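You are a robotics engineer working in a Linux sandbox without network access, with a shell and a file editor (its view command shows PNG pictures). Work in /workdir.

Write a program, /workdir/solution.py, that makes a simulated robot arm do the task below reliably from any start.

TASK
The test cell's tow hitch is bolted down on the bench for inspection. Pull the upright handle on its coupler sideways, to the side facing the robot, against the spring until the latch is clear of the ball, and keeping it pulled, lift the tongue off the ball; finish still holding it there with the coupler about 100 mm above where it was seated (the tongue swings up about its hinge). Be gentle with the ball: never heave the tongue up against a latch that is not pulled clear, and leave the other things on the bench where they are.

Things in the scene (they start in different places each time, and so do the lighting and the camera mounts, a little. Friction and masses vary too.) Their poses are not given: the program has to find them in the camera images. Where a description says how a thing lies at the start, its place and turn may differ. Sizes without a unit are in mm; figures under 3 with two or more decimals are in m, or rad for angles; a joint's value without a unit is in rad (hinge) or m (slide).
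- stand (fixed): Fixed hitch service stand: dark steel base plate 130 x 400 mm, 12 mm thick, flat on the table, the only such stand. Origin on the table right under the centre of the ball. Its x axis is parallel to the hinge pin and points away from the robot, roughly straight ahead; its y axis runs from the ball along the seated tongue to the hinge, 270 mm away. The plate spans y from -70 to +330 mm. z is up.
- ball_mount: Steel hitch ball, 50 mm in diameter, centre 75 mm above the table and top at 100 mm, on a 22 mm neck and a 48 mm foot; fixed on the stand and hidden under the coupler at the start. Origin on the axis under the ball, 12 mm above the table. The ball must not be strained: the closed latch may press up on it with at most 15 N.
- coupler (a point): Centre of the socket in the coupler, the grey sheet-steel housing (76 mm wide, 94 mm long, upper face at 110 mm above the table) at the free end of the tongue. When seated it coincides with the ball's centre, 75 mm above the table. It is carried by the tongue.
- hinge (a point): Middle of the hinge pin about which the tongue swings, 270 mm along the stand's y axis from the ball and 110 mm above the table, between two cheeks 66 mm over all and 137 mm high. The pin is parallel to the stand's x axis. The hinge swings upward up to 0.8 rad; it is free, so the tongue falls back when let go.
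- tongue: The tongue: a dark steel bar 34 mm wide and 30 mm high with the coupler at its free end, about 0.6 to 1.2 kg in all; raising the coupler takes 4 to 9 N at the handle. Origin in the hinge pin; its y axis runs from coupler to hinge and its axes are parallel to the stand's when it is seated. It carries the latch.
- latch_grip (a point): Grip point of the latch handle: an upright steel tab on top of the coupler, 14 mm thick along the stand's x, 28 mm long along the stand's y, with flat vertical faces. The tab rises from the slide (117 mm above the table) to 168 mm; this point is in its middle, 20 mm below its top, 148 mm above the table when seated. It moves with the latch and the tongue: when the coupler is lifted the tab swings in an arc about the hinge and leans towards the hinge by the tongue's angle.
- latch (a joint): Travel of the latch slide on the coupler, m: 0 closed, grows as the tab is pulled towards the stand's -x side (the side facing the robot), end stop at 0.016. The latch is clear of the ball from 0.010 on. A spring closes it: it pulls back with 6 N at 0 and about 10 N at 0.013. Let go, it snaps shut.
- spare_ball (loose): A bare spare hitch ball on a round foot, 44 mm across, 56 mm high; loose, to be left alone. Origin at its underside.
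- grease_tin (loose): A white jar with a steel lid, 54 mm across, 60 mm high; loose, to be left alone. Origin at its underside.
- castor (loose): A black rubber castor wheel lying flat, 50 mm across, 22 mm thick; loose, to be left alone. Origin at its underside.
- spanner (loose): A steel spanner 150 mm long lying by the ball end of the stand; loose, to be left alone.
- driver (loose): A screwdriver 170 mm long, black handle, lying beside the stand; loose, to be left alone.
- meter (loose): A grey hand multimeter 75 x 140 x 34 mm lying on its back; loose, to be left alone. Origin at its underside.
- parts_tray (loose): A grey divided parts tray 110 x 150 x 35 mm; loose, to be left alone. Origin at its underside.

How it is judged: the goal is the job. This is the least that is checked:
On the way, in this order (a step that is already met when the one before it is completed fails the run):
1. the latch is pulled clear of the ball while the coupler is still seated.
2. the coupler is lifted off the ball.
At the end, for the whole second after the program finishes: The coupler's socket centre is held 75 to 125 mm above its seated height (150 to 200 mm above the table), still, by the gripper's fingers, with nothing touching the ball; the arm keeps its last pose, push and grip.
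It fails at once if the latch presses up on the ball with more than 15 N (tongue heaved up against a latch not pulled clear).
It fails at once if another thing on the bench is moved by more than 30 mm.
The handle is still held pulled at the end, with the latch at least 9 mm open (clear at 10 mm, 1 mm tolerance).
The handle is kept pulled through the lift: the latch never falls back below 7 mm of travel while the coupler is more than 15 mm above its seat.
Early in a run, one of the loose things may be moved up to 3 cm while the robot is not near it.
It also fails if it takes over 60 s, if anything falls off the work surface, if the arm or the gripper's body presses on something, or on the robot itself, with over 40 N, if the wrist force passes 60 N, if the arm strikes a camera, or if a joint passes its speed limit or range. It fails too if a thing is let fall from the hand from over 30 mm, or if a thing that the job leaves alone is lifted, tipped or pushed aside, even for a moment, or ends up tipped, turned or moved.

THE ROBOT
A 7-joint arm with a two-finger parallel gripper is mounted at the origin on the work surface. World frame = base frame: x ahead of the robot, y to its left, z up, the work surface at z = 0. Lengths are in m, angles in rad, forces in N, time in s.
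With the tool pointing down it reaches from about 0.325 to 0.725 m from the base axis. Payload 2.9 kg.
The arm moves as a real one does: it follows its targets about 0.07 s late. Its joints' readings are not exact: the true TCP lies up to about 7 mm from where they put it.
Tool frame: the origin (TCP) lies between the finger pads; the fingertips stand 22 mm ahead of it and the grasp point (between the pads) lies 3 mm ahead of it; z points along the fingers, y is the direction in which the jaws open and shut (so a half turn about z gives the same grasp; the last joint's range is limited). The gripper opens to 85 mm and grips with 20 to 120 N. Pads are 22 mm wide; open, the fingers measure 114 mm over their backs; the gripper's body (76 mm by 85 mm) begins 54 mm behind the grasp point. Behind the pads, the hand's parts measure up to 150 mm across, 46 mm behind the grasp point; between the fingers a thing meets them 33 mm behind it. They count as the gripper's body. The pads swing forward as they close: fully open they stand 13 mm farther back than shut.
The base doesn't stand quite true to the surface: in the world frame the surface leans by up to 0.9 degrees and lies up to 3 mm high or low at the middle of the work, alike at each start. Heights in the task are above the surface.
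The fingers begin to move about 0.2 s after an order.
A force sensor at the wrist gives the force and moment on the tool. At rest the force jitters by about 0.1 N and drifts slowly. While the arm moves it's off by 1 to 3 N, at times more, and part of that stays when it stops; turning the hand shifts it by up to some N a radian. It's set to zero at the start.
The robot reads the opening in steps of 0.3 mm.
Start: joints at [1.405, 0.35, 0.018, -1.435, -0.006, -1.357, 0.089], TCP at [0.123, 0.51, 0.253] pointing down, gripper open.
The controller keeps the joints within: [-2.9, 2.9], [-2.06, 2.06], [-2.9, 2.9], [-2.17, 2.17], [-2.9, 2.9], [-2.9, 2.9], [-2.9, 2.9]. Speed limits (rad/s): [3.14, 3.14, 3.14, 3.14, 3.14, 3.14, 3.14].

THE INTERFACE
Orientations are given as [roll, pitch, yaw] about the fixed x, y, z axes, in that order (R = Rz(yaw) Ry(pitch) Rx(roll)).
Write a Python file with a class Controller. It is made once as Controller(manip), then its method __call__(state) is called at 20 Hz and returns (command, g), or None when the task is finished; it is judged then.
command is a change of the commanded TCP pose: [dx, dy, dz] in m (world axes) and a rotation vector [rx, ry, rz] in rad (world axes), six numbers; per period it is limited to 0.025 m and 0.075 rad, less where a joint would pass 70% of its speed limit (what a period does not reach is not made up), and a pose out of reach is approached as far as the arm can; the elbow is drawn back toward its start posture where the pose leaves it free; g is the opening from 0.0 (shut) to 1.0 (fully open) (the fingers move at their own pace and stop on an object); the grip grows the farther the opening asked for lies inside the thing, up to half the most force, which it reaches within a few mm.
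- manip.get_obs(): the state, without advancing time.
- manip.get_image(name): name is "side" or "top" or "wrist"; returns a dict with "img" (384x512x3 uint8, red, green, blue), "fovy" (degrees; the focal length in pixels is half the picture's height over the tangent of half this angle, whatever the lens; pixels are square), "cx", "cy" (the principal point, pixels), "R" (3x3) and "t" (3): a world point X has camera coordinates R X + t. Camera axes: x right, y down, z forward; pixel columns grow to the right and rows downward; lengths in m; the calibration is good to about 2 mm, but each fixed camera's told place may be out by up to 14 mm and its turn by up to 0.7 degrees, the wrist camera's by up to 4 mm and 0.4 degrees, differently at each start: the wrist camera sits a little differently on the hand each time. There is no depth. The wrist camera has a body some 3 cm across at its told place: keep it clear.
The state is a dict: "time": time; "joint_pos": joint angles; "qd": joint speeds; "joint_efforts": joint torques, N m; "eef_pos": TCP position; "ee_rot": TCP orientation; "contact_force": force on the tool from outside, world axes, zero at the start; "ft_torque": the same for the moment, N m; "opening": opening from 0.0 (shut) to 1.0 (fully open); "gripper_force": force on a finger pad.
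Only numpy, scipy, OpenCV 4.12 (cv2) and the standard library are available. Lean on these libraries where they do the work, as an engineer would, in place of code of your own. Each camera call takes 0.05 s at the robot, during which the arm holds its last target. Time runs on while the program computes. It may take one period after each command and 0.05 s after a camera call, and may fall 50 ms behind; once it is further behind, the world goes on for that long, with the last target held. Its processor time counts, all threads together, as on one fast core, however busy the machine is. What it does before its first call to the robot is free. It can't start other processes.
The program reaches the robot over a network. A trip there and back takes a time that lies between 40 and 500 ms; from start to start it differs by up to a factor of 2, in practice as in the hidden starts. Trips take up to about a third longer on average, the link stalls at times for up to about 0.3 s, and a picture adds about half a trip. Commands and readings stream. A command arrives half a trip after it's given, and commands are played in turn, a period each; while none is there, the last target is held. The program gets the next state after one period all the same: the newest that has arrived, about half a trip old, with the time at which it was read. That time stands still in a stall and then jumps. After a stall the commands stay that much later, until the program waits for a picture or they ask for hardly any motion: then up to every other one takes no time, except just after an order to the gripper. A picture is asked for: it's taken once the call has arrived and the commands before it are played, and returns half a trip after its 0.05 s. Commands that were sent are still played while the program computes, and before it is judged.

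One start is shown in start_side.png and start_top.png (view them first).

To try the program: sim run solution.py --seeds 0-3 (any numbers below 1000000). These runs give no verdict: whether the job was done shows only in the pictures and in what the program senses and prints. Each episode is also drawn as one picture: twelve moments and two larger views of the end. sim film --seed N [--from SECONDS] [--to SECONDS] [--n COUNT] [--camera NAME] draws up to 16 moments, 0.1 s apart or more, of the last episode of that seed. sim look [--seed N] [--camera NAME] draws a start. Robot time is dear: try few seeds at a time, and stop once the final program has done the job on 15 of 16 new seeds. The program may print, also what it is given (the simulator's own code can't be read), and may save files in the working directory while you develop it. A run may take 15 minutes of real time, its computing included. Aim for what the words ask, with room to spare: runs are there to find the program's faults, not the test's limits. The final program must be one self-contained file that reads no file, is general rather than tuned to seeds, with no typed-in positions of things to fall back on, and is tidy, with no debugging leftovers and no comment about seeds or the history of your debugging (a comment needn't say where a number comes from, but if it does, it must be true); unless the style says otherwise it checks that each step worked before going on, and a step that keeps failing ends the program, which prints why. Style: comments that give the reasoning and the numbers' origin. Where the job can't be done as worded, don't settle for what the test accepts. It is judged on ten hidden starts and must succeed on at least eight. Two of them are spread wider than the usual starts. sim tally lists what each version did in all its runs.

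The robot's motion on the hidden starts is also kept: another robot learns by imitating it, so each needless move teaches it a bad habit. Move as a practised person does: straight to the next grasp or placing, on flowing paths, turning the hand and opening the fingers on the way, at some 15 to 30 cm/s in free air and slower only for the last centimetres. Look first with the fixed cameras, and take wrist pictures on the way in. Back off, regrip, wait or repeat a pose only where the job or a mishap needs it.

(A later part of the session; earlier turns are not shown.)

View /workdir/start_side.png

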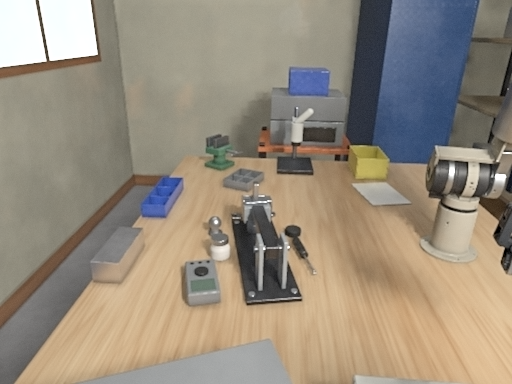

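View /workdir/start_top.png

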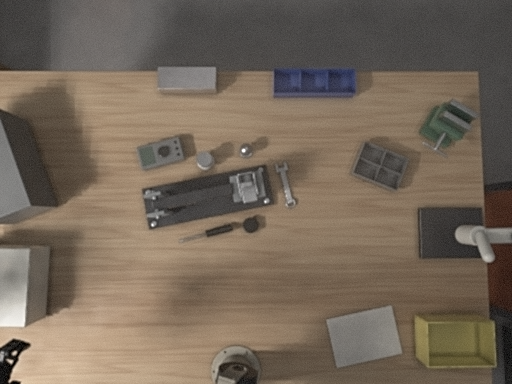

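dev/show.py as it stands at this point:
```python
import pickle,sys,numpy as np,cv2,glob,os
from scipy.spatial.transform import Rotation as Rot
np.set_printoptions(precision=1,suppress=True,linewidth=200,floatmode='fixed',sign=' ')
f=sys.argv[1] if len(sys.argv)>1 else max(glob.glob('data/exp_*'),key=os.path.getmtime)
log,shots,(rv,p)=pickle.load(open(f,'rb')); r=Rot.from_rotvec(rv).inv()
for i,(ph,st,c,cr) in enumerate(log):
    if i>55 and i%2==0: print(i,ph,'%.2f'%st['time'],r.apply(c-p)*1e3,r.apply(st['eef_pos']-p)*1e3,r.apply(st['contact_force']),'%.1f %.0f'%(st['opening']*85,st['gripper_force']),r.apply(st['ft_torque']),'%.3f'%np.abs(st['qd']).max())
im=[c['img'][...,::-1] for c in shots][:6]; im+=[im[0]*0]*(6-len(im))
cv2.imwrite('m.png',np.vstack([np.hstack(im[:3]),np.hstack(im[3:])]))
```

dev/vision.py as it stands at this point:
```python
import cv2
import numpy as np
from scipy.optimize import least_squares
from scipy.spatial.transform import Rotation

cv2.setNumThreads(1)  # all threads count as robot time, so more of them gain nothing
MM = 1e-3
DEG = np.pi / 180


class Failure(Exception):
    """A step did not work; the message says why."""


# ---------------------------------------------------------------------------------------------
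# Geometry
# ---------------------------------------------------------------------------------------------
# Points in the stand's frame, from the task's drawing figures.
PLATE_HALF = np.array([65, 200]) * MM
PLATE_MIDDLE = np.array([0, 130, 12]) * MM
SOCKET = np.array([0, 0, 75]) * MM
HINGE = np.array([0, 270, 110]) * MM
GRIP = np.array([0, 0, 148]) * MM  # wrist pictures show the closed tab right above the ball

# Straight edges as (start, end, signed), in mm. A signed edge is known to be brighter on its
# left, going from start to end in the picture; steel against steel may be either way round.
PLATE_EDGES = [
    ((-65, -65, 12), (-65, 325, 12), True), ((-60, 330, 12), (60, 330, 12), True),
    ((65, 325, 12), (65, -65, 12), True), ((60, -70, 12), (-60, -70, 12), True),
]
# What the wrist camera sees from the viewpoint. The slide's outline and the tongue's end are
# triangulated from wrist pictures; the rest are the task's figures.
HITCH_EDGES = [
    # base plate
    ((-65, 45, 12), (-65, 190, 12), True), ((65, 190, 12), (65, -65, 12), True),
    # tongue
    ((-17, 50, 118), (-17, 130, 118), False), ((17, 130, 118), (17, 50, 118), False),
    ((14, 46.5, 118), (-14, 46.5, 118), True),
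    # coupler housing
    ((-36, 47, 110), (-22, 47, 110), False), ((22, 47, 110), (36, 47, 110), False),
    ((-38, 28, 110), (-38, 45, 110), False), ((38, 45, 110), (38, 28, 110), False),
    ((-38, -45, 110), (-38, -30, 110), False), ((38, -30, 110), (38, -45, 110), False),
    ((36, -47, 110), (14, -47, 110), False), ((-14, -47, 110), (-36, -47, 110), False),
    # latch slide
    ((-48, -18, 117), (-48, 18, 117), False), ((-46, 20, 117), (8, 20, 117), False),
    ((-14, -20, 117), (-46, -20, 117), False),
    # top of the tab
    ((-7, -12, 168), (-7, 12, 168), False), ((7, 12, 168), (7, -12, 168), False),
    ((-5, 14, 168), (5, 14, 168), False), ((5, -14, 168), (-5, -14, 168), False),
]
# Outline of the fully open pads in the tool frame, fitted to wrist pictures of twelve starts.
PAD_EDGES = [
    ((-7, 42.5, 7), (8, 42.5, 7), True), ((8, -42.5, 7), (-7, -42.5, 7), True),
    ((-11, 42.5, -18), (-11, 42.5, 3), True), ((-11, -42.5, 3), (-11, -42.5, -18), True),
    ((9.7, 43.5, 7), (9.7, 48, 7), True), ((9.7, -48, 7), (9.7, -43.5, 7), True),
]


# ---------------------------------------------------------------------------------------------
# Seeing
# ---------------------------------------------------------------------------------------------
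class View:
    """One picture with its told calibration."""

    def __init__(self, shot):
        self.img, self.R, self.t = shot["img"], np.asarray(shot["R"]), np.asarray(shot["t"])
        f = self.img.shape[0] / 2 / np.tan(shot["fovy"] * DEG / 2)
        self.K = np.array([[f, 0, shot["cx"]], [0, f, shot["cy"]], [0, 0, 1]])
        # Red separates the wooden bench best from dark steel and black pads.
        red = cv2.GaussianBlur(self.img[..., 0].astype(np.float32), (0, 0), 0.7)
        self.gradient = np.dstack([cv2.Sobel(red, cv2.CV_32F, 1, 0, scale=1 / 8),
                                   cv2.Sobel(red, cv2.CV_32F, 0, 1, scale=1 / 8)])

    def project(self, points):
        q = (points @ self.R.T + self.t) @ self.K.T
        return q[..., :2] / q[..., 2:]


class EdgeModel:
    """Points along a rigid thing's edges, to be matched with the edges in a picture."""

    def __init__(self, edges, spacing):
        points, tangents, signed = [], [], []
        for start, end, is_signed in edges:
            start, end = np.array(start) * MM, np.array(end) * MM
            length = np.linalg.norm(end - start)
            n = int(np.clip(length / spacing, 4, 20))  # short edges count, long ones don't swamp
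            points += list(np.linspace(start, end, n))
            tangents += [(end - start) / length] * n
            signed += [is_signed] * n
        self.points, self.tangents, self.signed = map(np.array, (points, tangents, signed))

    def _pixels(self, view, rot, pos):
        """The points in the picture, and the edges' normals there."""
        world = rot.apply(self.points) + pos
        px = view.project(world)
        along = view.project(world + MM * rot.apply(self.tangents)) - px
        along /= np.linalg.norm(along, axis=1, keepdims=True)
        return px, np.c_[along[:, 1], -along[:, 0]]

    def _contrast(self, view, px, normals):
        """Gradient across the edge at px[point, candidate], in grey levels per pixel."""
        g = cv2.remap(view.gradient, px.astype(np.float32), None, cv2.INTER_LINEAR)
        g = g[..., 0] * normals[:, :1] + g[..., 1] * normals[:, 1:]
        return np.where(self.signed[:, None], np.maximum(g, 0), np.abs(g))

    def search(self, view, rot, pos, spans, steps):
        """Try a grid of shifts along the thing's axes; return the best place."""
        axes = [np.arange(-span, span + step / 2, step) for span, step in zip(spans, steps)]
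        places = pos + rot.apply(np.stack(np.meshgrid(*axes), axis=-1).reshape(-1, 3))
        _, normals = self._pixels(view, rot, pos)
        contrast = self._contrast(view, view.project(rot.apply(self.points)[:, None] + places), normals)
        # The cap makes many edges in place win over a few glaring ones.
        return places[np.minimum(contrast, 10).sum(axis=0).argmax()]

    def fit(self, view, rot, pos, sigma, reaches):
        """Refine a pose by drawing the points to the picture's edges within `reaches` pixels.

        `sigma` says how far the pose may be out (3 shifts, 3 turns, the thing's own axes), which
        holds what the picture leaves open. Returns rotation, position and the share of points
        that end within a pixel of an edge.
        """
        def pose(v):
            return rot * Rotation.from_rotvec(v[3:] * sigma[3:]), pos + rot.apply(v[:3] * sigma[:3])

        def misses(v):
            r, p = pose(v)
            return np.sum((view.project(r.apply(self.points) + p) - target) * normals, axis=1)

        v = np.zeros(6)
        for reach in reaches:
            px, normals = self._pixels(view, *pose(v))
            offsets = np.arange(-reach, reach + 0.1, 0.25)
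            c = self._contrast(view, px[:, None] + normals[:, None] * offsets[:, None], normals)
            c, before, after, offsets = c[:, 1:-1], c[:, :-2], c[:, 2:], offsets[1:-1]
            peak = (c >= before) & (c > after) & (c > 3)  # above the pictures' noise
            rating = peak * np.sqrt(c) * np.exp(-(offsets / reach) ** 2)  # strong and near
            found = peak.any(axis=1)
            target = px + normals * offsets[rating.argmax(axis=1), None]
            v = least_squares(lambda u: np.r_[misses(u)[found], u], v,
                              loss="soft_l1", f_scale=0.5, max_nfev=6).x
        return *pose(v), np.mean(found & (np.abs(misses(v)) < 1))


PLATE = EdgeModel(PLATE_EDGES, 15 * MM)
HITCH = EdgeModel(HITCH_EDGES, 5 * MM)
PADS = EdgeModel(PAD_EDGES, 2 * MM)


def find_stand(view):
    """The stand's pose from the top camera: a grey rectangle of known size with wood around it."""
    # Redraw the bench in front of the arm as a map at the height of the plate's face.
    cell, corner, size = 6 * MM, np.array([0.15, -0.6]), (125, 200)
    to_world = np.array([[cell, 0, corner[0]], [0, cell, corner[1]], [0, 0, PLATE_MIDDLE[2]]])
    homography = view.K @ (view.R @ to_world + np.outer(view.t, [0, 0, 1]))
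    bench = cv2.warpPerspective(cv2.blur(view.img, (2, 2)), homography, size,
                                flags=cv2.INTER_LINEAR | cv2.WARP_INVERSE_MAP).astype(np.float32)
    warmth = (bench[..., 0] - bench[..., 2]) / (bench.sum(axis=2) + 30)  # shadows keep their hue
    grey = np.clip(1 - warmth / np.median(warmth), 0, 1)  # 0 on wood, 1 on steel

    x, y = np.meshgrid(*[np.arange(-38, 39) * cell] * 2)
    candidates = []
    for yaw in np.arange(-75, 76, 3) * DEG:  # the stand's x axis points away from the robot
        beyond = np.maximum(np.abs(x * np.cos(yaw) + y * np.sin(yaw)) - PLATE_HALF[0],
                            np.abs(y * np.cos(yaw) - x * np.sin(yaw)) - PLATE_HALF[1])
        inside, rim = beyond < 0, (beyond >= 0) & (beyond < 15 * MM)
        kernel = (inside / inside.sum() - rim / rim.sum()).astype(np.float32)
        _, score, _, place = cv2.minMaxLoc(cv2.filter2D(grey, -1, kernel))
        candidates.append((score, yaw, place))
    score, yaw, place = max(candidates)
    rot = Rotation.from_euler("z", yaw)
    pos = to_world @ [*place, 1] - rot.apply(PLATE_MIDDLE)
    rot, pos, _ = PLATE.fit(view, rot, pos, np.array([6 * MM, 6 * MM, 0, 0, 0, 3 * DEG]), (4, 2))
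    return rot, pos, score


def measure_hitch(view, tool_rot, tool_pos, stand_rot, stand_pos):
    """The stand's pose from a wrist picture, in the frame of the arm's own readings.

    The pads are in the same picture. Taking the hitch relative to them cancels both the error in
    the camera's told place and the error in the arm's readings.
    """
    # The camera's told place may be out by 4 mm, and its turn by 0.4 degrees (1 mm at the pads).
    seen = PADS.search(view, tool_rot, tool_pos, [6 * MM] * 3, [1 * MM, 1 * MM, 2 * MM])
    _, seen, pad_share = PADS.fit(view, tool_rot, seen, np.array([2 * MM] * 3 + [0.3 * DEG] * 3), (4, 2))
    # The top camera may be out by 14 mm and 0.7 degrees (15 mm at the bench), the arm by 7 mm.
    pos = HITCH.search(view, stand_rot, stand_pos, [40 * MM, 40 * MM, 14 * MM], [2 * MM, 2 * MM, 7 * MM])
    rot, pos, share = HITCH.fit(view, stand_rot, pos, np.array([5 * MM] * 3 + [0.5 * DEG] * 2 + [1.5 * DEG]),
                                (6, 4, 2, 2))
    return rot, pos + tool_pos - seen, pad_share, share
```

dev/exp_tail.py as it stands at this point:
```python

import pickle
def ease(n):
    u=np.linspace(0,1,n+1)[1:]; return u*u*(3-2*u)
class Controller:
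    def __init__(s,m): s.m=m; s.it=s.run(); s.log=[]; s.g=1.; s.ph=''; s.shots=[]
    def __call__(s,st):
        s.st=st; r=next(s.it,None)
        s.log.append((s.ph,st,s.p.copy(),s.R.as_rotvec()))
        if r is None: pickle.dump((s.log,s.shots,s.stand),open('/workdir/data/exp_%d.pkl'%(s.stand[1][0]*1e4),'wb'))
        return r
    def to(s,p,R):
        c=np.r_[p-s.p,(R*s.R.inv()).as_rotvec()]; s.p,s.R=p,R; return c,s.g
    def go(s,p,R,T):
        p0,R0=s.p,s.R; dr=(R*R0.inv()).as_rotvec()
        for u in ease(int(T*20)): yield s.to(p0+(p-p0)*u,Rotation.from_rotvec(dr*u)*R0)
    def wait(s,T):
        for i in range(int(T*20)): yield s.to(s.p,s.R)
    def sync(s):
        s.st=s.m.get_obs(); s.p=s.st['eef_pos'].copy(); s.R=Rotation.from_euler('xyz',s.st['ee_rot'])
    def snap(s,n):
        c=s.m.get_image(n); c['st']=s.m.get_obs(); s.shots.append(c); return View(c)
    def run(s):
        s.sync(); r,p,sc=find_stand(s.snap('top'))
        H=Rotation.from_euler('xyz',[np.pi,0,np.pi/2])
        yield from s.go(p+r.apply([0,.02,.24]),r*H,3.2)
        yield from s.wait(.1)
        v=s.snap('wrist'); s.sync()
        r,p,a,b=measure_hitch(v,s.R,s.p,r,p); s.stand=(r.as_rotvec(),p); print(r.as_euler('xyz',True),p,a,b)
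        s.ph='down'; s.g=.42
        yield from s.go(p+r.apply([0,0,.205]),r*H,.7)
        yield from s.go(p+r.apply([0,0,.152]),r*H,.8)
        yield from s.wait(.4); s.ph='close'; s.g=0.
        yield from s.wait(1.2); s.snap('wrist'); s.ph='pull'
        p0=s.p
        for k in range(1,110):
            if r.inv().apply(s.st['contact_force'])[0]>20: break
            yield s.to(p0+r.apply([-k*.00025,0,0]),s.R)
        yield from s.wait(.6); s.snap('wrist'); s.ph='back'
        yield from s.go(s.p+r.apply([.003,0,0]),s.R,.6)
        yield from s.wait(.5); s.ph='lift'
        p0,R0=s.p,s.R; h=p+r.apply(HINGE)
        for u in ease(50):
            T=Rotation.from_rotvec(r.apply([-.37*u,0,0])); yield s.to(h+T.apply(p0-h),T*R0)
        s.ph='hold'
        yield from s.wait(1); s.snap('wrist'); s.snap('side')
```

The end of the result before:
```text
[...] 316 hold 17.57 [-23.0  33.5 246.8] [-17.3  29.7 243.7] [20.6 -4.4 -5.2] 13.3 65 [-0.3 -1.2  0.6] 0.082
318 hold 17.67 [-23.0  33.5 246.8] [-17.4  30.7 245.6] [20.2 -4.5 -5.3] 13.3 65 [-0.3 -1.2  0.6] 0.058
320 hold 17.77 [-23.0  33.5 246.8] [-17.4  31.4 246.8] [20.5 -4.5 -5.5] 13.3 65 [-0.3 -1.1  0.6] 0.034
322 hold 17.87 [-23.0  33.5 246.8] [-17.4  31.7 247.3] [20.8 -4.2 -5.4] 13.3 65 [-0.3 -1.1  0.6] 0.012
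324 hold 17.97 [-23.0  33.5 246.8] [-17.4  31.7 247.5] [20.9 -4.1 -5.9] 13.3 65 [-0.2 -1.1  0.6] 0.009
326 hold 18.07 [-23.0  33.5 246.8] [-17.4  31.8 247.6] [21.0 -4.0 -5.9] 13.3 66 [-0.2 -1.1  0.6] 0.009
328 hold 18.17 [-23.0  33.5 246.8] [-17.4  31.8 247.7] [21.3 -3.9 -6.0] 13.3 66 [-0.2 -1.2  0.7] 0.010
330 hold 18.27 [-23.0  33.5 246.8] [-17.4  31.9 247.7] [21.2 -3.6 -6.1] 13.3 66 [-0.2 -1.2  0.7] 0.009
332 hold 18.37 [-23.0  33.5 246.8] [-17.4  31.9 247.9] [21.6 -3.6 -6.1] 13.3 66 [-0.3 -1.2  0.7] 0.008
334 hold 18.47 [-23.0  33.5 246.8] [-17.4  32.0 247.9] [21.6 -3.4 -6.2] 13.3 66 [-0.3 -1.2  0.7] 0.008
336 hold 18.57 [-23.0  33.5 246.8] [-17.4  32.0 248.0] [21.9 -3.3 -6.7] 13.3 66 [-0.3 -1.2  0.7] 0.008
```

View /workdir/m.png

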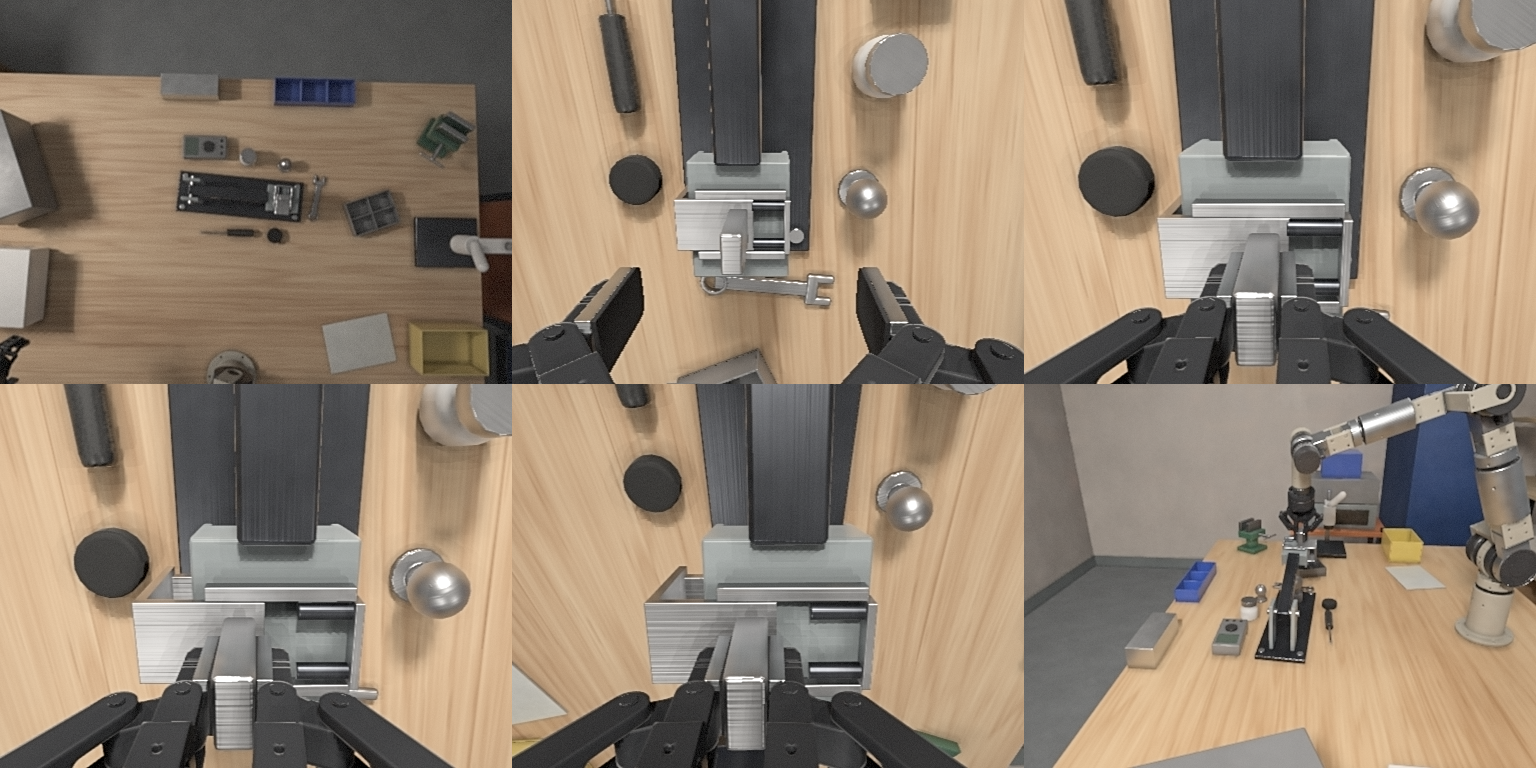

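```bash
cd /workdir; python3 - <<'E'
v=open('dev/vision.py').read()
head='''"""Unlatch a tow hitch by its tab and hold the tongue raised off the ball.

1. The top camera finds the stand to about 3 cm, enough to bring the hand over the coupler.
2. One wrist picture on the way in gives the hitch relative to the finger pads to about 1 mm.
3. The fingers pinch the tab's flat faces and pull it to its end stop, leaning lightly on the
   coupler so that the closed latch never bears on the ball.
4. Only when the arm's readings show the latch clear does the hand swing up about the hinge,
   turning with the tab and keeping up the pull.

Readings come back some tenths of a second after the commands that caused them. So the motions are
planned ahead, the arm's own give absorbs the small errors, and feedback is slow or a check.
"""
'''
v=v.replace('''    rot, pos, _ = PLATE.fit(view, rot, pos, np.array([6 * MM, 6 * MM, 0, 0, 0, 3 * DEG]), (4, 2))
    return rot, pos, score
''','''    if score < 0.4:  # 1 would be a perfect match; the plate scores about 0.6 to 0.8
        raise Failure(f"no base plate in the top picture (best match {score:.2f})")
    # The map's cells are coarse; the outline refines place and turn in the bench's plane.
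    rot, pos, _ = PLATE.fit(view, rot, pos, np.array([cell, cell, 0, 0, 0, 3 * DEG]), (4, 2))
    return rot, pos
''')
i=v.index("    # The camera's told place may be out by 4 mm")
v=v[:i]+'''    # The top camera may be out by 14 mm and 0.7 degrees (15 mm at the bench), the arm by 7 mm.
    pos = HITCH.search(view, stand_rot, stand_pos, [40 * MM, 40 * MM, 14 * MM], [2 * MM, 2 * MM, 7 * MM])
    sigma = np.array([5 * MM] * 3 + [0.5 * DEG, 0.5 * DEG, 1.5 * DEG])
    rot, pos, share = HITCH.fit(view, stand_rot, pos, sigma, (6, 4, 2, 2))
    if share < 0.55:
        raise Failure(f"the hitch is not recognised in the wrist picture ({share:.0%} of its edges)")

    # The camera's told place may be out by 4 mm, and its turn by 0.4 degrees (1 mm at the pads).
    seen = PADS.search(view, tool_rot, tool_pos, [6 * MM] * 3, [1 * MM, 1 * MM, 2 * MM])
    _, seen, share = PADS.fit(view, tool_rot, seen, np.array([2 * MM] * 3 + [0.3 * DEG] * 3), (4, 2))
    if share < 0.55:  # pads lost against something black: the told place is within the arm's give
        return rot, pos
    return rot, pos + tool_pos - seen
'''
tail='''

# ---------------------------------------------------------------------------------------------
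# Moving
# ---------------------------------------------------------------------------------------------
PERIOD = 0.05
TRIES = 3
PATIENCE = 2.0  # s to wait for a result: the slowest trip, a stall and the fingers' delay, and more

# Hand in the stand's frame: pointing down, jaws across the tab's flat faces, camera on the hinge
# side. Of the two grasps this one needs the smaller turn from the start pose.
HAND = Rotation.from_euler("xyz", [np.pi, 0, np.pi / 2])
# From here the whole coupler shows ahead of the open fingers, whose tips clear the tab by 6 cm.
VIEWPOINT = np.array([0, 20, 240]) * MM
GRASP_TCP = GRIP + [0, 0, 3 * MM]  # the grasp point is 3 mm ahead of the TCP

JAW_SPAN = 85 * MM
TAB_THICKNESS = 14 * MM
READY_OPENING = 40 * MM / JAW_SPAN  # 13 mm to spare on each side of the tab

ARM_STIFFNESS = 3 / MM  # N/m, measured by pulling the latch against its end stop
PULL_FORCE = 14.0  # N: the spring has 11 N at the end stop, so this rests lightly against it
PULL = 16 * MM + PULL_FORCE / ARM_STIFFNESS  # the latch's full travel plus the arm's give
LATCH_CLEAR = 12.5 * MM  # clear at 10 mm; the rest is margin for the fingers' flex
# The hand tends to ride up some 3 mm as it grips and pulls (measured). Aiming this much lower
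# keeps the coupler on its seat until the latch is clear.
LEAN = 4 * MM
RISE = 100 * MM
FORCE_LIMIT = 35.0  # N: twice what pull and tongue together need, well short of the wrist's 60 N


def progress(duration, ramp):
    """Share of a move done at each period: even speed, with smooth ramps of `ramp` s at the ends."""
    t = (np.arange(round(duration / PERIOD)) + 0.5) * PERIOD
    speed = np.sin(np.pi / 2 * np.clip(np.minimum(t, duration - t) / ramp, 0, 1)) ** 2
    return np.cumsum(speed) / speed.sum()


def swing_for(rise):
    """Hinge angle that raises the socket by `rise`."""
    _, y, z = SOCKET - HINGE
    radius = np.hypot(y, z)
    return np.arcsin((z + rise) / radius) - np.arcsin(z / radius)


class Controller:
    """The job is written as one generator that yields a command each period."""

    def __init__(self, manip):
        self.manip = manip
        self.state = None
        self.target_pos = self.target_rot = None  # the pose commanded so far
        self.opening = 1.0
        self.stand_rot = self.stand_pos = None
        self.force_zero = np.zeros(3)
        self.gripped_at = None  # TCP in the stand's frame with the tab gripped and still closed
        self.job = self.run()

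    def __call__(self, state):
        self.state = state
        try:
            return next(self.job, None)
        except Failure as failure:
            print(f"Stopped: {failure}")
            return None

    # --- readings, in the stand's frame ---
    def tcp(self):
        return self.stand_rot.inv().apply(self.state["eef_pos"] - self.stand_pos)

    def force(self):
        return self.stand_rot.inv().apply(self.state["contact_force"] - self.force_zero)

    def latch_travel(self):
        return self.gripped_at[0] - self.tcp()[0]

    def holds_tab(self):
        gap = self.state["opening"] * JAW_SPAN
        return abs(gap - TAB_THICKNESS) < 3 * MM and self.state["gripper_force"] > 20

    def check_force(self, limit, doing):
        force = np.linalg.norm(self.force())
        if force > limit:
            raise Failure(f"{force:.0f} N on the hand while {doing}")

    def look(self, camera):
        """Take a picture. The arm stands still for it, so its readings anchor the target anew."""
        view = View(self.manip.get_image(camera))
        self.state = self.manip.get_obs()
        self.target_pos = np.array(self.state["eef_pos"])
        self.target_rot = Rotation.from_euler("xyz", self.state["ee_rot"])
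        return view

    # --- commands ---
    def target(self):
        """The commanded pose in the stand's frame."""
        inverse = self.stand_rot.inv()
        return inverse.apply(self.target_pos - self.stand_pos), inverse * self.target_rot

    def command(self, pos, rot=HAND):
        """One period's command to a pose given in the stand's frame."""
        pos, rot = self.stand_pos + self.stand_rot.apply(pos), self.stand_rot * rot
        step = np.r_[pos - self.target_pos, (rot * self.target_rot.inv()).as_rotvec()]
        self.target_pos, self.target_rot = pos, rot
        return step, self.opening

    def hold(self, duration, until=lambda: False):
        """Keep the pose for `duration` s at most; return whether `until` came true."""
        for _ in range(round(duration / PERIOD)):
            if until():
                return True
            yield np.zeros(6), self.opening
        return until()

    def move(self, goal, speed=0.28, ramp=0.5):
        """Go straight to `goal`, turning the hand to the grasp on the way."""
        start, start_rot = self.target()
        turn = (HAND * start_rot.inv()).as_rotvec()
        cruise = max(np.linalg.norm(goal - start) / speed, ramp)
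        for u in progress(cruise + ramp, ramp):
            yield self.command(start + u * (goal - start), Rotation.from_rotvec(u * turn) * start_rot)

    # --- the job ---
    def run(self):
        for attempt in range(1, TRIES + 1):
            try:
                if self.stand_pos is None:
                    self.stand_rot, self.stand_pos = find_stand(self.look("top"))
                yield from self.approach()
                yield from self.grip()
                yield from self.pull()
                break
            except Failure as failure:
                print(f"Try {attempt} failed: {failure}")
                yield from self.back_off()
        else:
            raise Failure(f"the latch could not be pulled clear in {TRIES} tries")
        yield from self.lift()

    def approach(self):
        """Bring the open fingers over the coupler, measure it, and lower them astride the tab."""
        yield from self.move(VIEWPOINT)
        yield from self.hold(0.1)  # the arm follows 0.07 s late
        view = self.look("wrist")
        self.stand_rot, self.stand_pos = measure_hitch(
            view, self.target_rot, self.target_pos, self.stand_rot, self.stand_pos)
        self.force_zero = np.array(self.state["contact_force"])

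        # One curve down. It is lined up half way, while the fingertips are still above the tab.
        self.opening = READY_OPENING
        start, start_rot = self.target()
        turn = (HAND * start_rot.inv()).as_rotvec()
        for u in progress(1.3, 0.55):
            self.check_force(15, "reaching for the tab")  # free motion reads up to about 3 N
            across = 1 - max(1 - 2 * u, 0) ** 2
            yield self.command(start + [across, across, u] * (GRASP_TCP - start),
                               Rotation.from_rotvec(across * turn) * start_rot)

    def grip(self):
        """Close on the tab, sinking by half the lean in the time the fingers take."""
        self.opening = 0.0  # 60 N on each pad, against a tongue of 9 N at most
        for u in progress(0.5, 0.25):
            yield self.command(GRASP_TCP - [0, 0, u * LEAN / 2])
        if not (yield from self.hold(PATIENCE, self.holds_tab)):
            raise Failure(f"the fingers closed to {self.state['opening'] * JAW_SPAN / MM:.0f} mm, not on the tab")
        self.gripped_at = self.tcp()

    def pull(self):
        """Draw the tab to its end stop, and see the latch clear before anything lifts."""
        start, _ = self.target()
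        goal = np.array([self.gripped_at[0] - PULL, GRASP_TCP[1], GRASP_TCP[2] - LEAN])
        for u in progress(0.7, 0.3):
            self.check_force(FORCE_LIMIT, "pulling the latch")
            yield self.command(start + u * (goal - start))
        # The force shows that it is the spring that was drawn (10 N there, less 3 N of sensor error).
        if not (yield from self.hold(PATIENCE, lambda: self.holds_tab() and self.force()[0] > 7
                                     and self.latch_travel() > LATCH_CLEAR)):
            raise Failure(f"the latch opened {self.latch_travel() / MM:.0f} mm "
                          f"under a pull of {self.force()[0]:.0f} N")

    def lift(self):
        """Swing the hand up about the hinge as one body with the tongue, keeping up the pull."""
        start, _ = self.target()
        extra_pull = 0.0
        for u in progress(1.6, 0.65):
            self.check_force(FORCE_LIMIT, "lifting the tongue")
            if not self.holds_tab():
                raise Failure("the tab slipped from the fingers during the lift")
            # An error in the hinge's direction shows as a change of pull. It is trimmed out with
            # a time constant of 1.5 s, slow enough to be stable over the slowest link.
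            extra_pull += (PULL_FORCE - self.force()[0]) / ARM_STIFFNESS * PERIOD / 1.5
            extra_pull = np.clip(extra_pull, -2 * MM, 4 * MM)
            swing = Rotation.from_euler("x", -u * swing_for(RISE))
            seated = start + [-extra_pull, 0, u * LEAN]  # the lean has done its work and fades
            yield self.command(HINGE + swing.apply(seated - HINGE), swing * HAND)

        def rise():
            """Of the socket, which is right under the grip and nearly as far from the hinge."""
            now, before = self.tcp() - HINGE, self.gripped_at - HINGE
            angle = np.arctan2(now[2], -now[1]) - np.arctan2(before[2], -before[1])
            return (HINGE + Rotation.from_euler("x", -angle).apply(SOCKET - HINGE) - SOCKET)[2]

        def settled():
            return abs(rise() - RISE) < 12 * MM and np.abs(self.state["qd"]).max() < 0.05

        if not (yield from self.hold(PATIENCE, settled)):
            raise Failure(f"the coupler is {rise() / MM:.0f} mm up and has not settled at its height")
        if not self.holds_tab() or self.latch_travel() < 10 * MM:
            raise Failure(f"the tongue is up but the latch is not held ({self.latch_travel() / MM:.0f} mm)")
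        print(f"Holding the coupler {rise() / MM:.0f} mm up, latch {self.latch_travel() / MM:.1f} mm open.")

    def back_off(self):
        """After a mishap at the tab: let the latch shut gently, let go and rise straight up."""
        if self.opening == 1.0:  # still on the way in: a new picture is all that is needed
            return
        if self.opening == 0.0:
            yield from self.move(GRASP_TCP - [0, 0, LEAN / 2], ramp=0.3)
            self.opening = READY_OPENING
            yield from self.hold(0.5)  # the fingers start 0.2 s after the order
        yield from self.move(np.r_[self.target()[0][:2], VIEWPOINT[2]])
        self.opening = 1.0
'''
open('solution.py','w').write(head+v+tail)
E
cat > dev/wrap.py <<'E'

import pickle
_C=Controller
class _M:
    def __init__(s,m): s.m=m; s.shots=[]
    def get_obs(s): return s.m.get_obs()
    def get_image(s,n):
        c=s.m.get_image(n); c['st']=s.m.get_obs(); s.shots.append(c); return c
class Controller(_C):
    def __init__(s,m): super().__init__(_M(m)); s.log=[]
    def __call__(s,st):
        r=super().__call__(st)
        g=s.job.gi_yieldfrom
        s.log.append((g.__name__ if g else '',st,s.target_pos.copy(),s.target_rot.as_rotvec()))
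        if r is None:
            s.manip.get_image('wrist'); s.manip.get_image('side')
            n='/workdir/data/exp_%d.pkl'%(s.stand_pos[0]*1e5)
            pickle.dump((s.log,s.manip.shots,(s.stand_rot.as_rotvec(),s.stand_pos)),open(n,'wb'))
            print(n,s.stand_pos.round(3),s.stand_rot.as_euler('xyz',True).round(1))
            for ph in('approach','grip','pull','lift'):
                L=[l[1] for l in s.log if l[0]==ph]
                if not L: continue
                F=s.stand_rot.inv().apply(np.array([l['contact_force'] for l in L])-s.force_zero)
                print(ph,'t %.2f'%L[-1]['time'],'Fmin',F.min(0).round(1),'Fmax',F.max(0).round(1),'end',(s.stand_rot.inv().apply(L[-1]['eef_pos']-s.stand_pos)*1e3).round(1))
        return r
E
cat solution.py dev/wrap.py > dev/logged.py; sim run dev/logged.py --seeds 3-5; python3 dev/show.py
```

```text
seed 3: ran (10.32 s, 0.16 s of it while the program computed)
  peaks (forces smoothed over 0.04 s; joint_speed as a share of its limit): {'wrist_N': 14.96, 'joint_speed': 0.3}
  printed:
    Holding the coupler 100 mm up, latch 16.3 mm open.
    /workdir/data/exp_53799.pkl [ 0.538 -0.081 -0.01 ] [ 0.   0.3 10.3]
    approach t 5.12 Fmin [-1.6 -3.2 -1.1] Fmax [1.2 1.5 1.2] end [  0.6  -0.3 161. ]
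    grip t 5.72 Fmin [-0.1 -0.7 -0.5] Fmax [ 0.3 -0.1  0.5] end [  0.3  -0.2 149. ]
    pull t 6.47 Fmin [-1.8 -3.1  1.6] Fmax [9.4 0.8 8.9] end [-1.070e+01 -1.000e-01  1.487e+02]
    lift t 8.22 Fmin [ 9.5 -6.6 -5. ] Fmax [13.9 -3.1  9.4] end [-16.2  30.3 244.2]
seed 4: ran (10.1 s, 0.21 s of it while the program computed)
  peaks (forces smoothed over 0.04 s; joint_speed as a share of its limit): {'wrist_N': 21.5, 'joint_speed': 0.32}
  printed:
    Holding the coupler 99 mm up, latch 16.1 mm open.
    /workdir/data/exp_50877.pkl [ 0.509 -0.046 -0.01 ] [ 0.1  0.2 12.2]
    approach t 4.97 Fmin [-2.7 -2.4 -1.9] Fmax [0.8 1.7 0.9] end [ -0.3  -3.1 160.3]
    grip t 5.57 Fmin [-0.4 -0.3 -0.6] Fmax [0.1 0.4 0.3] end [  0.2  -0.4 149.2]
    pull t 6.33 Fmin [-1.2 -2.8  2.7] Fmax [9.2 0.5 6.3] end [-11.7  -0.3 149. ]
    lift t 8.02 Fmin [ 9.5 -6.7 -6.3] Fmax [19.2 -3.1  7. ] end [-16.   29.4 243.1]
seed 5: ran (11.54 s, 0.17 s of it while the program computed)
  peaks (forces smoothed over 0.04 s; joint_speed as a share of its limit): {'wrist_N': 17.84, 'joint_speed': 0.27}
  printed:
    Holding the coupler 100 mm up, latch 16.5 mm open.
    /workdir/data/exp_52377.pkl [ 0.524 -0.104 -0.01 ] [-0.1  0.3 -2.7]
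    approach t 5.47 Fmin [-3.1 -2.4 -0.9] Fmax [1.3 1.9 1.4] end [  0.2  -3.  175.8]
    grip t 6.22 Fmin [ 0.  -0.1 -0.9] Fmax [0.9 0.8 0.2] end [ 1.000e-01 -0.000e+00  1.482e+02]
    pull t 7.12 Fmin [-2.8 -1.5 -4.4] Fmax [9.9 0.9 3.8] end [-13.    0.  148.3]
    lift t 8.97 Fmin [10.2 -4.4 -5. ] Fmax [17.5 -0.4 -1.7] end [-17.1  29.8 243.4]
seed 3 drawn, picture: /workdir/pics/film_7_3.png
seed 4 drawn, picture: /workdir/pics/film_7_4.png
seed 5 drawn, picture: /workdir/pics/film_7_5.png
3 run
56 approach 3.27 [ -3.0  26.0 250.0] [-68.8 109.1 255.8] [-0.5 -0.1  1.8] 85.0 0 [-0.0  0.0 -0.0] 0.722
58 approach 3.37 [   1.1   20.6  250.0] [-52.0  86.6 255.7] [ 0.3  0.5  1.4] 85.0 0 [-0.0 -0.0 -0.0] 0.700
60 approach 3.47 [   1.9   19.6  250.0] [-35.3  64.6 255.5] [-1.1 -0.5  0.2] 85.0 0 [-0.0 -0.0  0.0] 0.676
62 approach 3.57 [   1.9   19.6  250.0] [-20.0  42.9 255.1] [ 0.8 -0.2  0.7] 85.0 0 [-0.0 -0.0 -0.0] 0.629
64 approach 4.28 [   1.5   21.2  254.2] [   1.7   21.4  254.9] [-0.0 -0.2  0.5] 85.0 0 [-0.0 -0.0  0.0] 0.004
66 approach 4.38 [   1.3   19.2  251.8] [   1.7   21.3  255.0] [ 0.1 -0.4  0.6] 85.0 0 [-0.0 -0.0 -0.0] 0.003
68 approach 4.47 [   1.0   14.8  245.9] [   1.8   21.3  255.0] [ 0.1 -0.1  0.7] 85.0 0 [-0.0  0.0 -0.0] 0.002
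70 approach 4.58 [   0.6    8.9  236.1] [   1.8   21.3  255.1] [ 0.1 -0.3  0.8] 85.0 0 [-0.0  0.0  0.0] 0.017
72 approach 4.67 [   0.2    3.4  223.5] [   2.3   21.7  254.6] [ 0.4 -0.1  0.5] 85.0 0 [-0.0 -0.0  0.0] 0.098
74 approach 4.78 [   0.0    0.4  209.7] [   3.0   21.2  254.0] [-0.1 -0.1  1.0] 82.6 0 [-0.0 -0.0  0.0] 0.092
76 approach 4.88 [ -0.0   0.0 195.9] [   3.1   19.4  249.7] [-0.6  0.2  0.5] 69.6 0 [ 0.0  0.0  0.0] 0.159
78 approach 4.97 [ -0.0  -0.0 182.1] [   2.6   15.4  242.8] [-0.5  1.2  0.7] 55.2 0 [ 0.0 -0.0  0.0] 0.246
80 approach 5.08 [  0.0  -0.0 169.5] [   1.4    6.5  230.9] [-0.1  1.1  0.6] 40.8 0 [-0.0  0.0 -0.0] 0.305
82 approach 5.17 [   0.0    0.0  159.7] [  0.3  -1.4 216.8] [ 0.7 -0.3  1.1] 39.9 0 [-0.0 -0.0  0.0] 0.324
84 approach 5.28 [ -0.0  -0.0 153.8] [  0.0  -3.9 202.9] [ 0.4 -0.0  0.6] 39.9 0 [-0.0 -0.0  0.0] 0.330
86 approach 5.38 [   0.0    0.0  151.3] [  0.2  -3.0 189.1] [-0.1  0.3  0.3] 39.9 0 [ 0.0 -0.0  0.0] 0.324
88 approach 5.47 [ -0.0  -0.0 151.0] [  0.2  -3.0 175.8] [ 0.5 -0.3 -0.1] 39.9 0 [-0.0 -0.0  0.0] 0.290
90 grip 5.58 [ -0.0  -0.0 150.9] [  0.1  -3.0 164.5] [ 0.9 -0.2 -0.0] 39.9 0 [-0.0 -0.0  0.0] 0.220
92 grip 5.67 [ -0.0  -0.0 150.4] [  0.1  -2.1 156.7] [ 0.3 -0.6 -0.1] 39.9 0 [-0.0 -0.0  0.0] 0.131
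94 grip 5.78 [  0.0  -0.0 149.6] [  0.2  -1.2 152.8] [ 0.3 -0.0  0.6] 39.9 0 [-0.0 -0.0  0.0] 0.064
96 grip 5.88 [   0.0    0.0  149.1] [  0.4  -0.6 151.6] [ 0.0 -0.4  0.9] 39.9 0 [-0.0 -0.0 -0.0] 0.061
98 grip 5.97 [   0.0    0.0  149.0] [  0.3  -0.2 150.7] [ 0.4 -0.1  0.7] 39.9 0 [-0.0 -0.0  0.0] 0.061
100 grip 6.08 [   0.0    0.0  149.0] [  0.2  -0.1 149.8] [ 0.5 -0.3  0.8] 37.5 0 [-0.0 -0.0  0.0] 0.058
102 grip 6.17 [   0.0    0.0  149.0] [   0.1    0.0  148.7] [ 0.3 -0.4  0.6] 23.1 0 [-0.0 -0.0 -0.0] 0.057
104 pull 6.28 [ -0.0   0.0 149.0] [ -0.6   0.0 148.2] [-2.0  0.3  3.5] 13.3 61 [ 0.0 -0.2  0.1] 0.057
106 pull 6.38 [ -1.4   0.0 148.9] [ -0.6   0.0 148.3] [-2.7  0.4  4.4] 13.3 62 [ 0.1  0.0  0.2] 0.051
108 pull 6.47 [ -5.4   0.0 148.5] [ -0.6   0.0 148.3] [-2.6  0.3  3.3] 13.3 62 [ 0.0  0.1  0.2] 0.052
110 pull 6.58 [-10.6  -0.0 148.0] [ -0.6   0.0 148.3] [-2.4  0.1  1.9] 13.3 61 [ 0.0  0.2  0.2] 0.049
112 pull 6.67 [-15.9   0.0 147.5] [ -0.6   0.1 148.3] [-2.3 -0.1  0.4] 13.3 61 [-0.0  0.2  0.2] 0.044
114 pull 6.78 [-19.9   0.0 147.1] [ -0.6   0.0 148.4] [ 0.6 -0.5 -1.7] 13.3 61 [-0.1 -0.0  0.2] 0.068
116 pull 6.88 [-21.2   0.0 147.0] [ -1.4   0.1 148.4] [ 7.8 -1.1 -3.7] 13.3 60 [-0.2 -0.2  0.2] 0.138
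118 pull 6.97 [-21.3   0.0 147.0] [ -5.9   0.0 148.4] [ 8.3 -1.1 -3.0] 13.3 60 [-0.1 -0.3  0.2] 0.169
120 pull 7.08 [-21.3   0.0 147.0] [-10.7   0.0 148.4] [ 9.3 -1.7 -1.9] 13.3 60 [-0.1 -0.2  0.2] 0.168
122 lift 7.17 [-21.3   0.0 147.0] [-14.9   0.0 148.3] [10.2 -1.8 -1.2] 13.3 60 [-0.1 -0.3  0.2] 0.115
124 lift 7.28 [-21.4   0.1 147.7] [-16.9   0.0 148.3] [11.0 -2.3 -1.0] 13.3 60 [-0.1 -0.4  0.2] 0.046
126 lift 7.38 [-21.4   0.4 150.1] [-16.9   0.0 148.3] [12.7 -2.3 -1.5] 13.3 60 [-0.1 -0.4  0.1] 0.035
128 lift 7.47 [-21.5   1.2 154.9] [-16.9   0.0 148.3] [12.5 -2.2 -1.5] 13.3 60 [-0.1 -0.4  0.1] 0.034
130 lift 7.58 [-21.5   2.4 162.2] [-16.9   0.1 148.3] [12.7 -2.0 -1.7] 13.3 60 [-0.1 -0.4  0.1] 0.031
132 lift 7.67 [-21.5   4.4 171.6] [-16.9   0.1 148.4] [13.7 -2.6 -4.0] 13.3 60 [-0.0 -0.6  0.2] 0.042
134 lift 7.78 [-21.5   7.0 182.1] [-16.9   0.2 149.6] [11.9 -0.8 -3.9] 13.3 60 [ 0.3 -0.2  0.2] 0.114
136 lift 7.88 [-21.6  10.1 192.7] [-16.9   0.6 153.0] [11.5 -2.0 -3.5] 13.3 60 [ 0.3 -0.1  0.2] 0.209
138 lift 7.97 [-21.6  13.6 203.2] [-16.9   1.5 158.9] [14.5 -3.3 -2.6] 13.3 60 [ 0.1 -0.5  0.2] 0.305
140 lift 8.07 [-21.5  17.5 213.5] [-17.0   2.9 167.0] [17.3 -4.3 -2.3] 13.3 61 [ 0.1 -0.8  0.2] 0.370
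142 lift 8.18 [-21.5  21.8 223.5] [-17.1   5.1 177.2] [17.1 -4.9 -2.6] 13.3 61 [-0.1 -0.9  0.2] 0.407
144 lift 8.28 [-21.4  25.9 232.2] [-17.1   7.8 187.9] [17.3 -4.1 -3.1] 13.3 61 [-0.2 -0.9  0.3] 0.415
146 lift 8.38 [-21.3  29.3 238.9] [-17.1  10.9 198.4] [17.4 -4.8 -3.8] 13.3 61 [-0.2 -1.0  0.3] 0.406
148 lift 8.47 [-21.3  31.6 243.2] [-17.1  14.4 208.8] [17.3 -4.0 -3.0] 13.3 60 [-0.2 -0.9  0.3] 0.396
150 lift 8.57 [-21.2  32.8 245.3] [-17.1  18.3 218.9] [17.3 -3.4 -3.2] 13.3 60 [-0.2 -0.9  0.3] 0.378
152 lift 8.68 [-21.1  33.1 245.8] [-17.1  22.2 228.1] [16.6 -4.1 -3.6] 13.3 60 [-0.2 -0.9  0.4] 0.322
154 lift 8.78 [-21.1  33.1 245.9] [-17.1  25.7 235.5] [16.4 -4.1 -3.2] 13.3 60 [-0.3 -0.9  0.3] 0.238
156 lift 8.88 [-21.1  33.1 245.9] [-17.1  28.3 240.6] [15.6 -4.2 -3.0] 13.3 60 [-0.3 -0.9  0.4] 0.147
158 lift 8.97 [-21.1  33.1 245.9] [-17.1  29.8 243.4] [15.2 -4.2 -3.6] 13.3 59 [-0.3 -0.9  0.4] 0.067
```

View /workdir/pics/film_7_5.png

```bash
cd /workdir; cat > dev/robust.py <<'E'
import sys,glob,pickle,time; sys.path.insert(0,'.')
from solution import *
np.set_printoptions(precision=1,suppress=True,linewidth=200)
rng=np.random.default_rng(0); sig=np.array([5*MM]*3+[.5*DEG,.5*DEG,1.5*DEG])
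for f in sorted(glob.glob('data/exp_*')):
    log,shots,(rv,p)=pickle.load(open(f,'rb')); c=shots[1]; v=View(c)
    tr=Rotation.from_euler('xyz',c['st']['ee_rot']); tp=c['st']['eef_pos']
    seen=PADS.search(v,tr,tp,[6*MM]*3,[MM,MM,2*MM]); _,seen,ps=PADS.fit(v,tr,seen,np.array([2*MM]*3+[.3*DEG]*3),(4,2))
    r=Rotation.from_rotvec(rv); g=p+r.apply(GRIP)+seen-tp; yaw=r.as_euler('xyz')[2]
    r0,p0=find_stand(View(shots[0]))
    E=[];S=[];W=[]
    for k in range(30):
        r1=Rotation.from_euler('z',yaw+rng.uniform(-2.5,2.5)*DEG); p1=np.r_[p[:2]+rng.uniform(-.03,.03,2),p[2]+rng.uniform(-.015,.015)]
        q=HITCH.search(v,r1,p1,[.04,.04,.014],[.002,.002,.007]); r2,p2,s=HITCH.fit(v,r1,q,sig,(6,4,2,2))
        E.append(np.r_[r.inv().apply(p2+r2.apply(GRIP)-g)*1e3,(r2.as_euler('xyz')[2]-yaw)/DEG]);S.append(s)
    for k in range(10):
        p1=p+r.apply(np.r_[rng.choice([-1,1],2)*rng.uniform(.0,.06,2),0]); 
        if np.abs(r.inv().apply(p1-p)).max()<.025: continue
        q=HITCH.search(v,r,p1,[.01,.01,.014],[.002,.002,.007]); W.append(HITCH.fit(v,r,q,sig,(6,4,2,2))[2])
    print(f,'top err',(p0-p)*1e3,'%.1f'%((r0.as_euler('xyz')[2]-yaw)/DEG),'pads',tr.inv().apply(seen-tp)*1e3,'%.2f'%ps,'maxerr',np.abs(E).max(0),'share %.2f-%.2f'%(min(S),max(S)),'wrong %.2f'%max(W))
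E
python3 dev/robust.py
```

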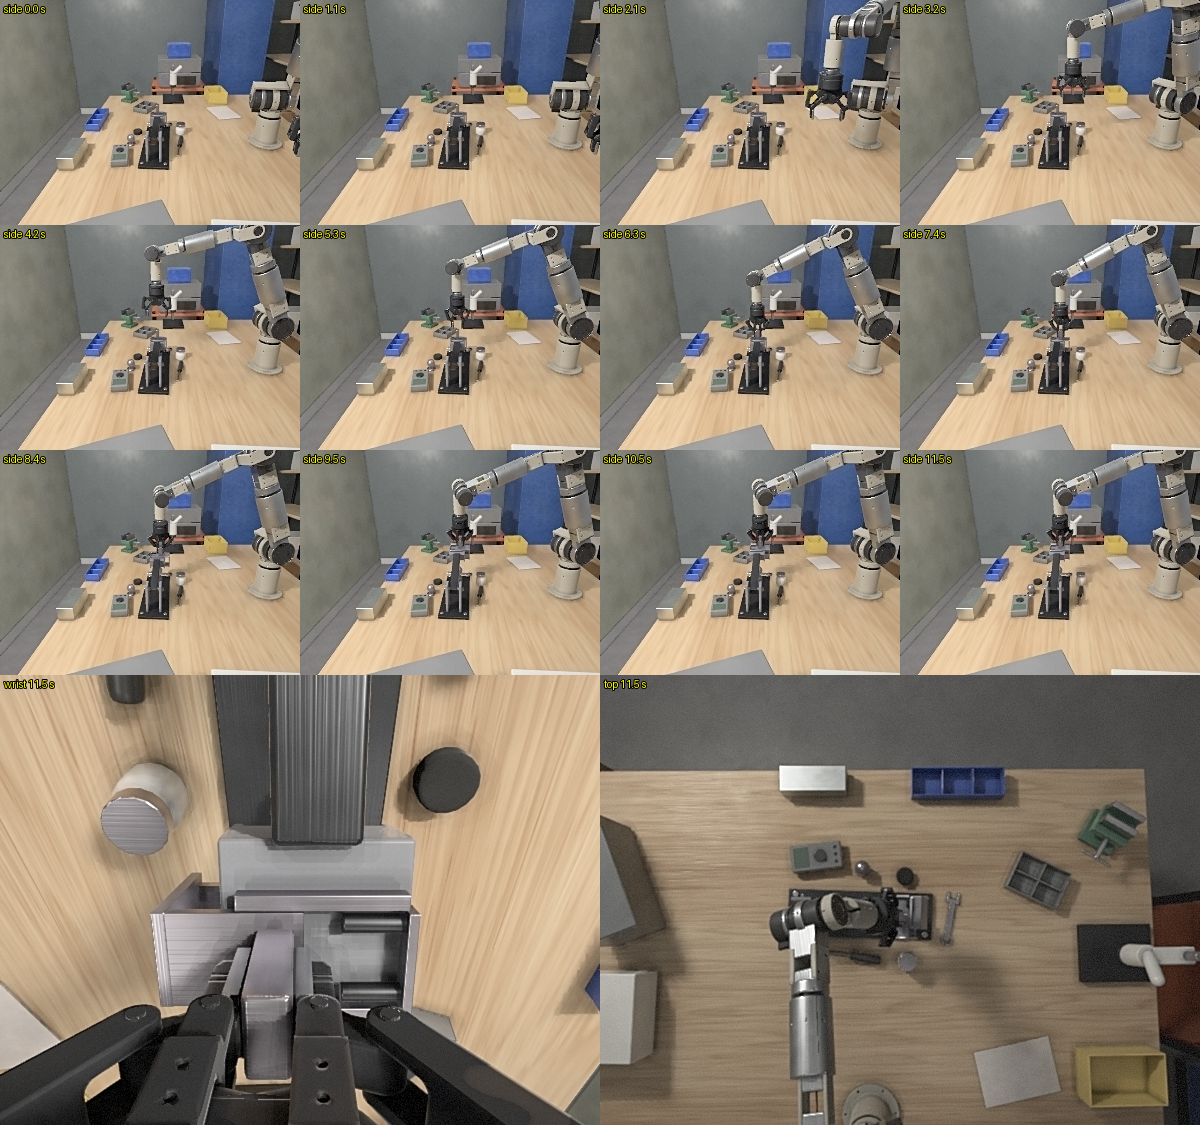

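```text
data/exp_50877.pkl top err [-3.1  1.2 10. ] -1.1 pads [ 1.4 -1.3  2.6] 0.79 maxerr [0.1 0.1 0.3 0. ] share 0.86-0.89 wrong 0.37
data/exp_52377.pkl top err [ 3.  -0.3  9.9] -0.4 pads [ 3.  -0.7  1.3] 0.88 maxerr [0.4 0.3 1.  0.1] share 0.83-0.88 wrong 0.51
data/exp_53799.pkl top err [  6.1 -10.8   9.7] -0.4 pads [ 0.7 -1.3 -2.4] 0.90 maxerr [0.9 0.6 2.8 0.4] share 0.64-0.83 wrong 0.42
data/exp_5413.pkl top err [16.9  1.4 11. ] -0.0 pads [-3.3 -0.7 -0.3] 0.83 maxerr [0.7 1.9 3.9 0.3] share 0.70-0.88 wrong 0.35
```

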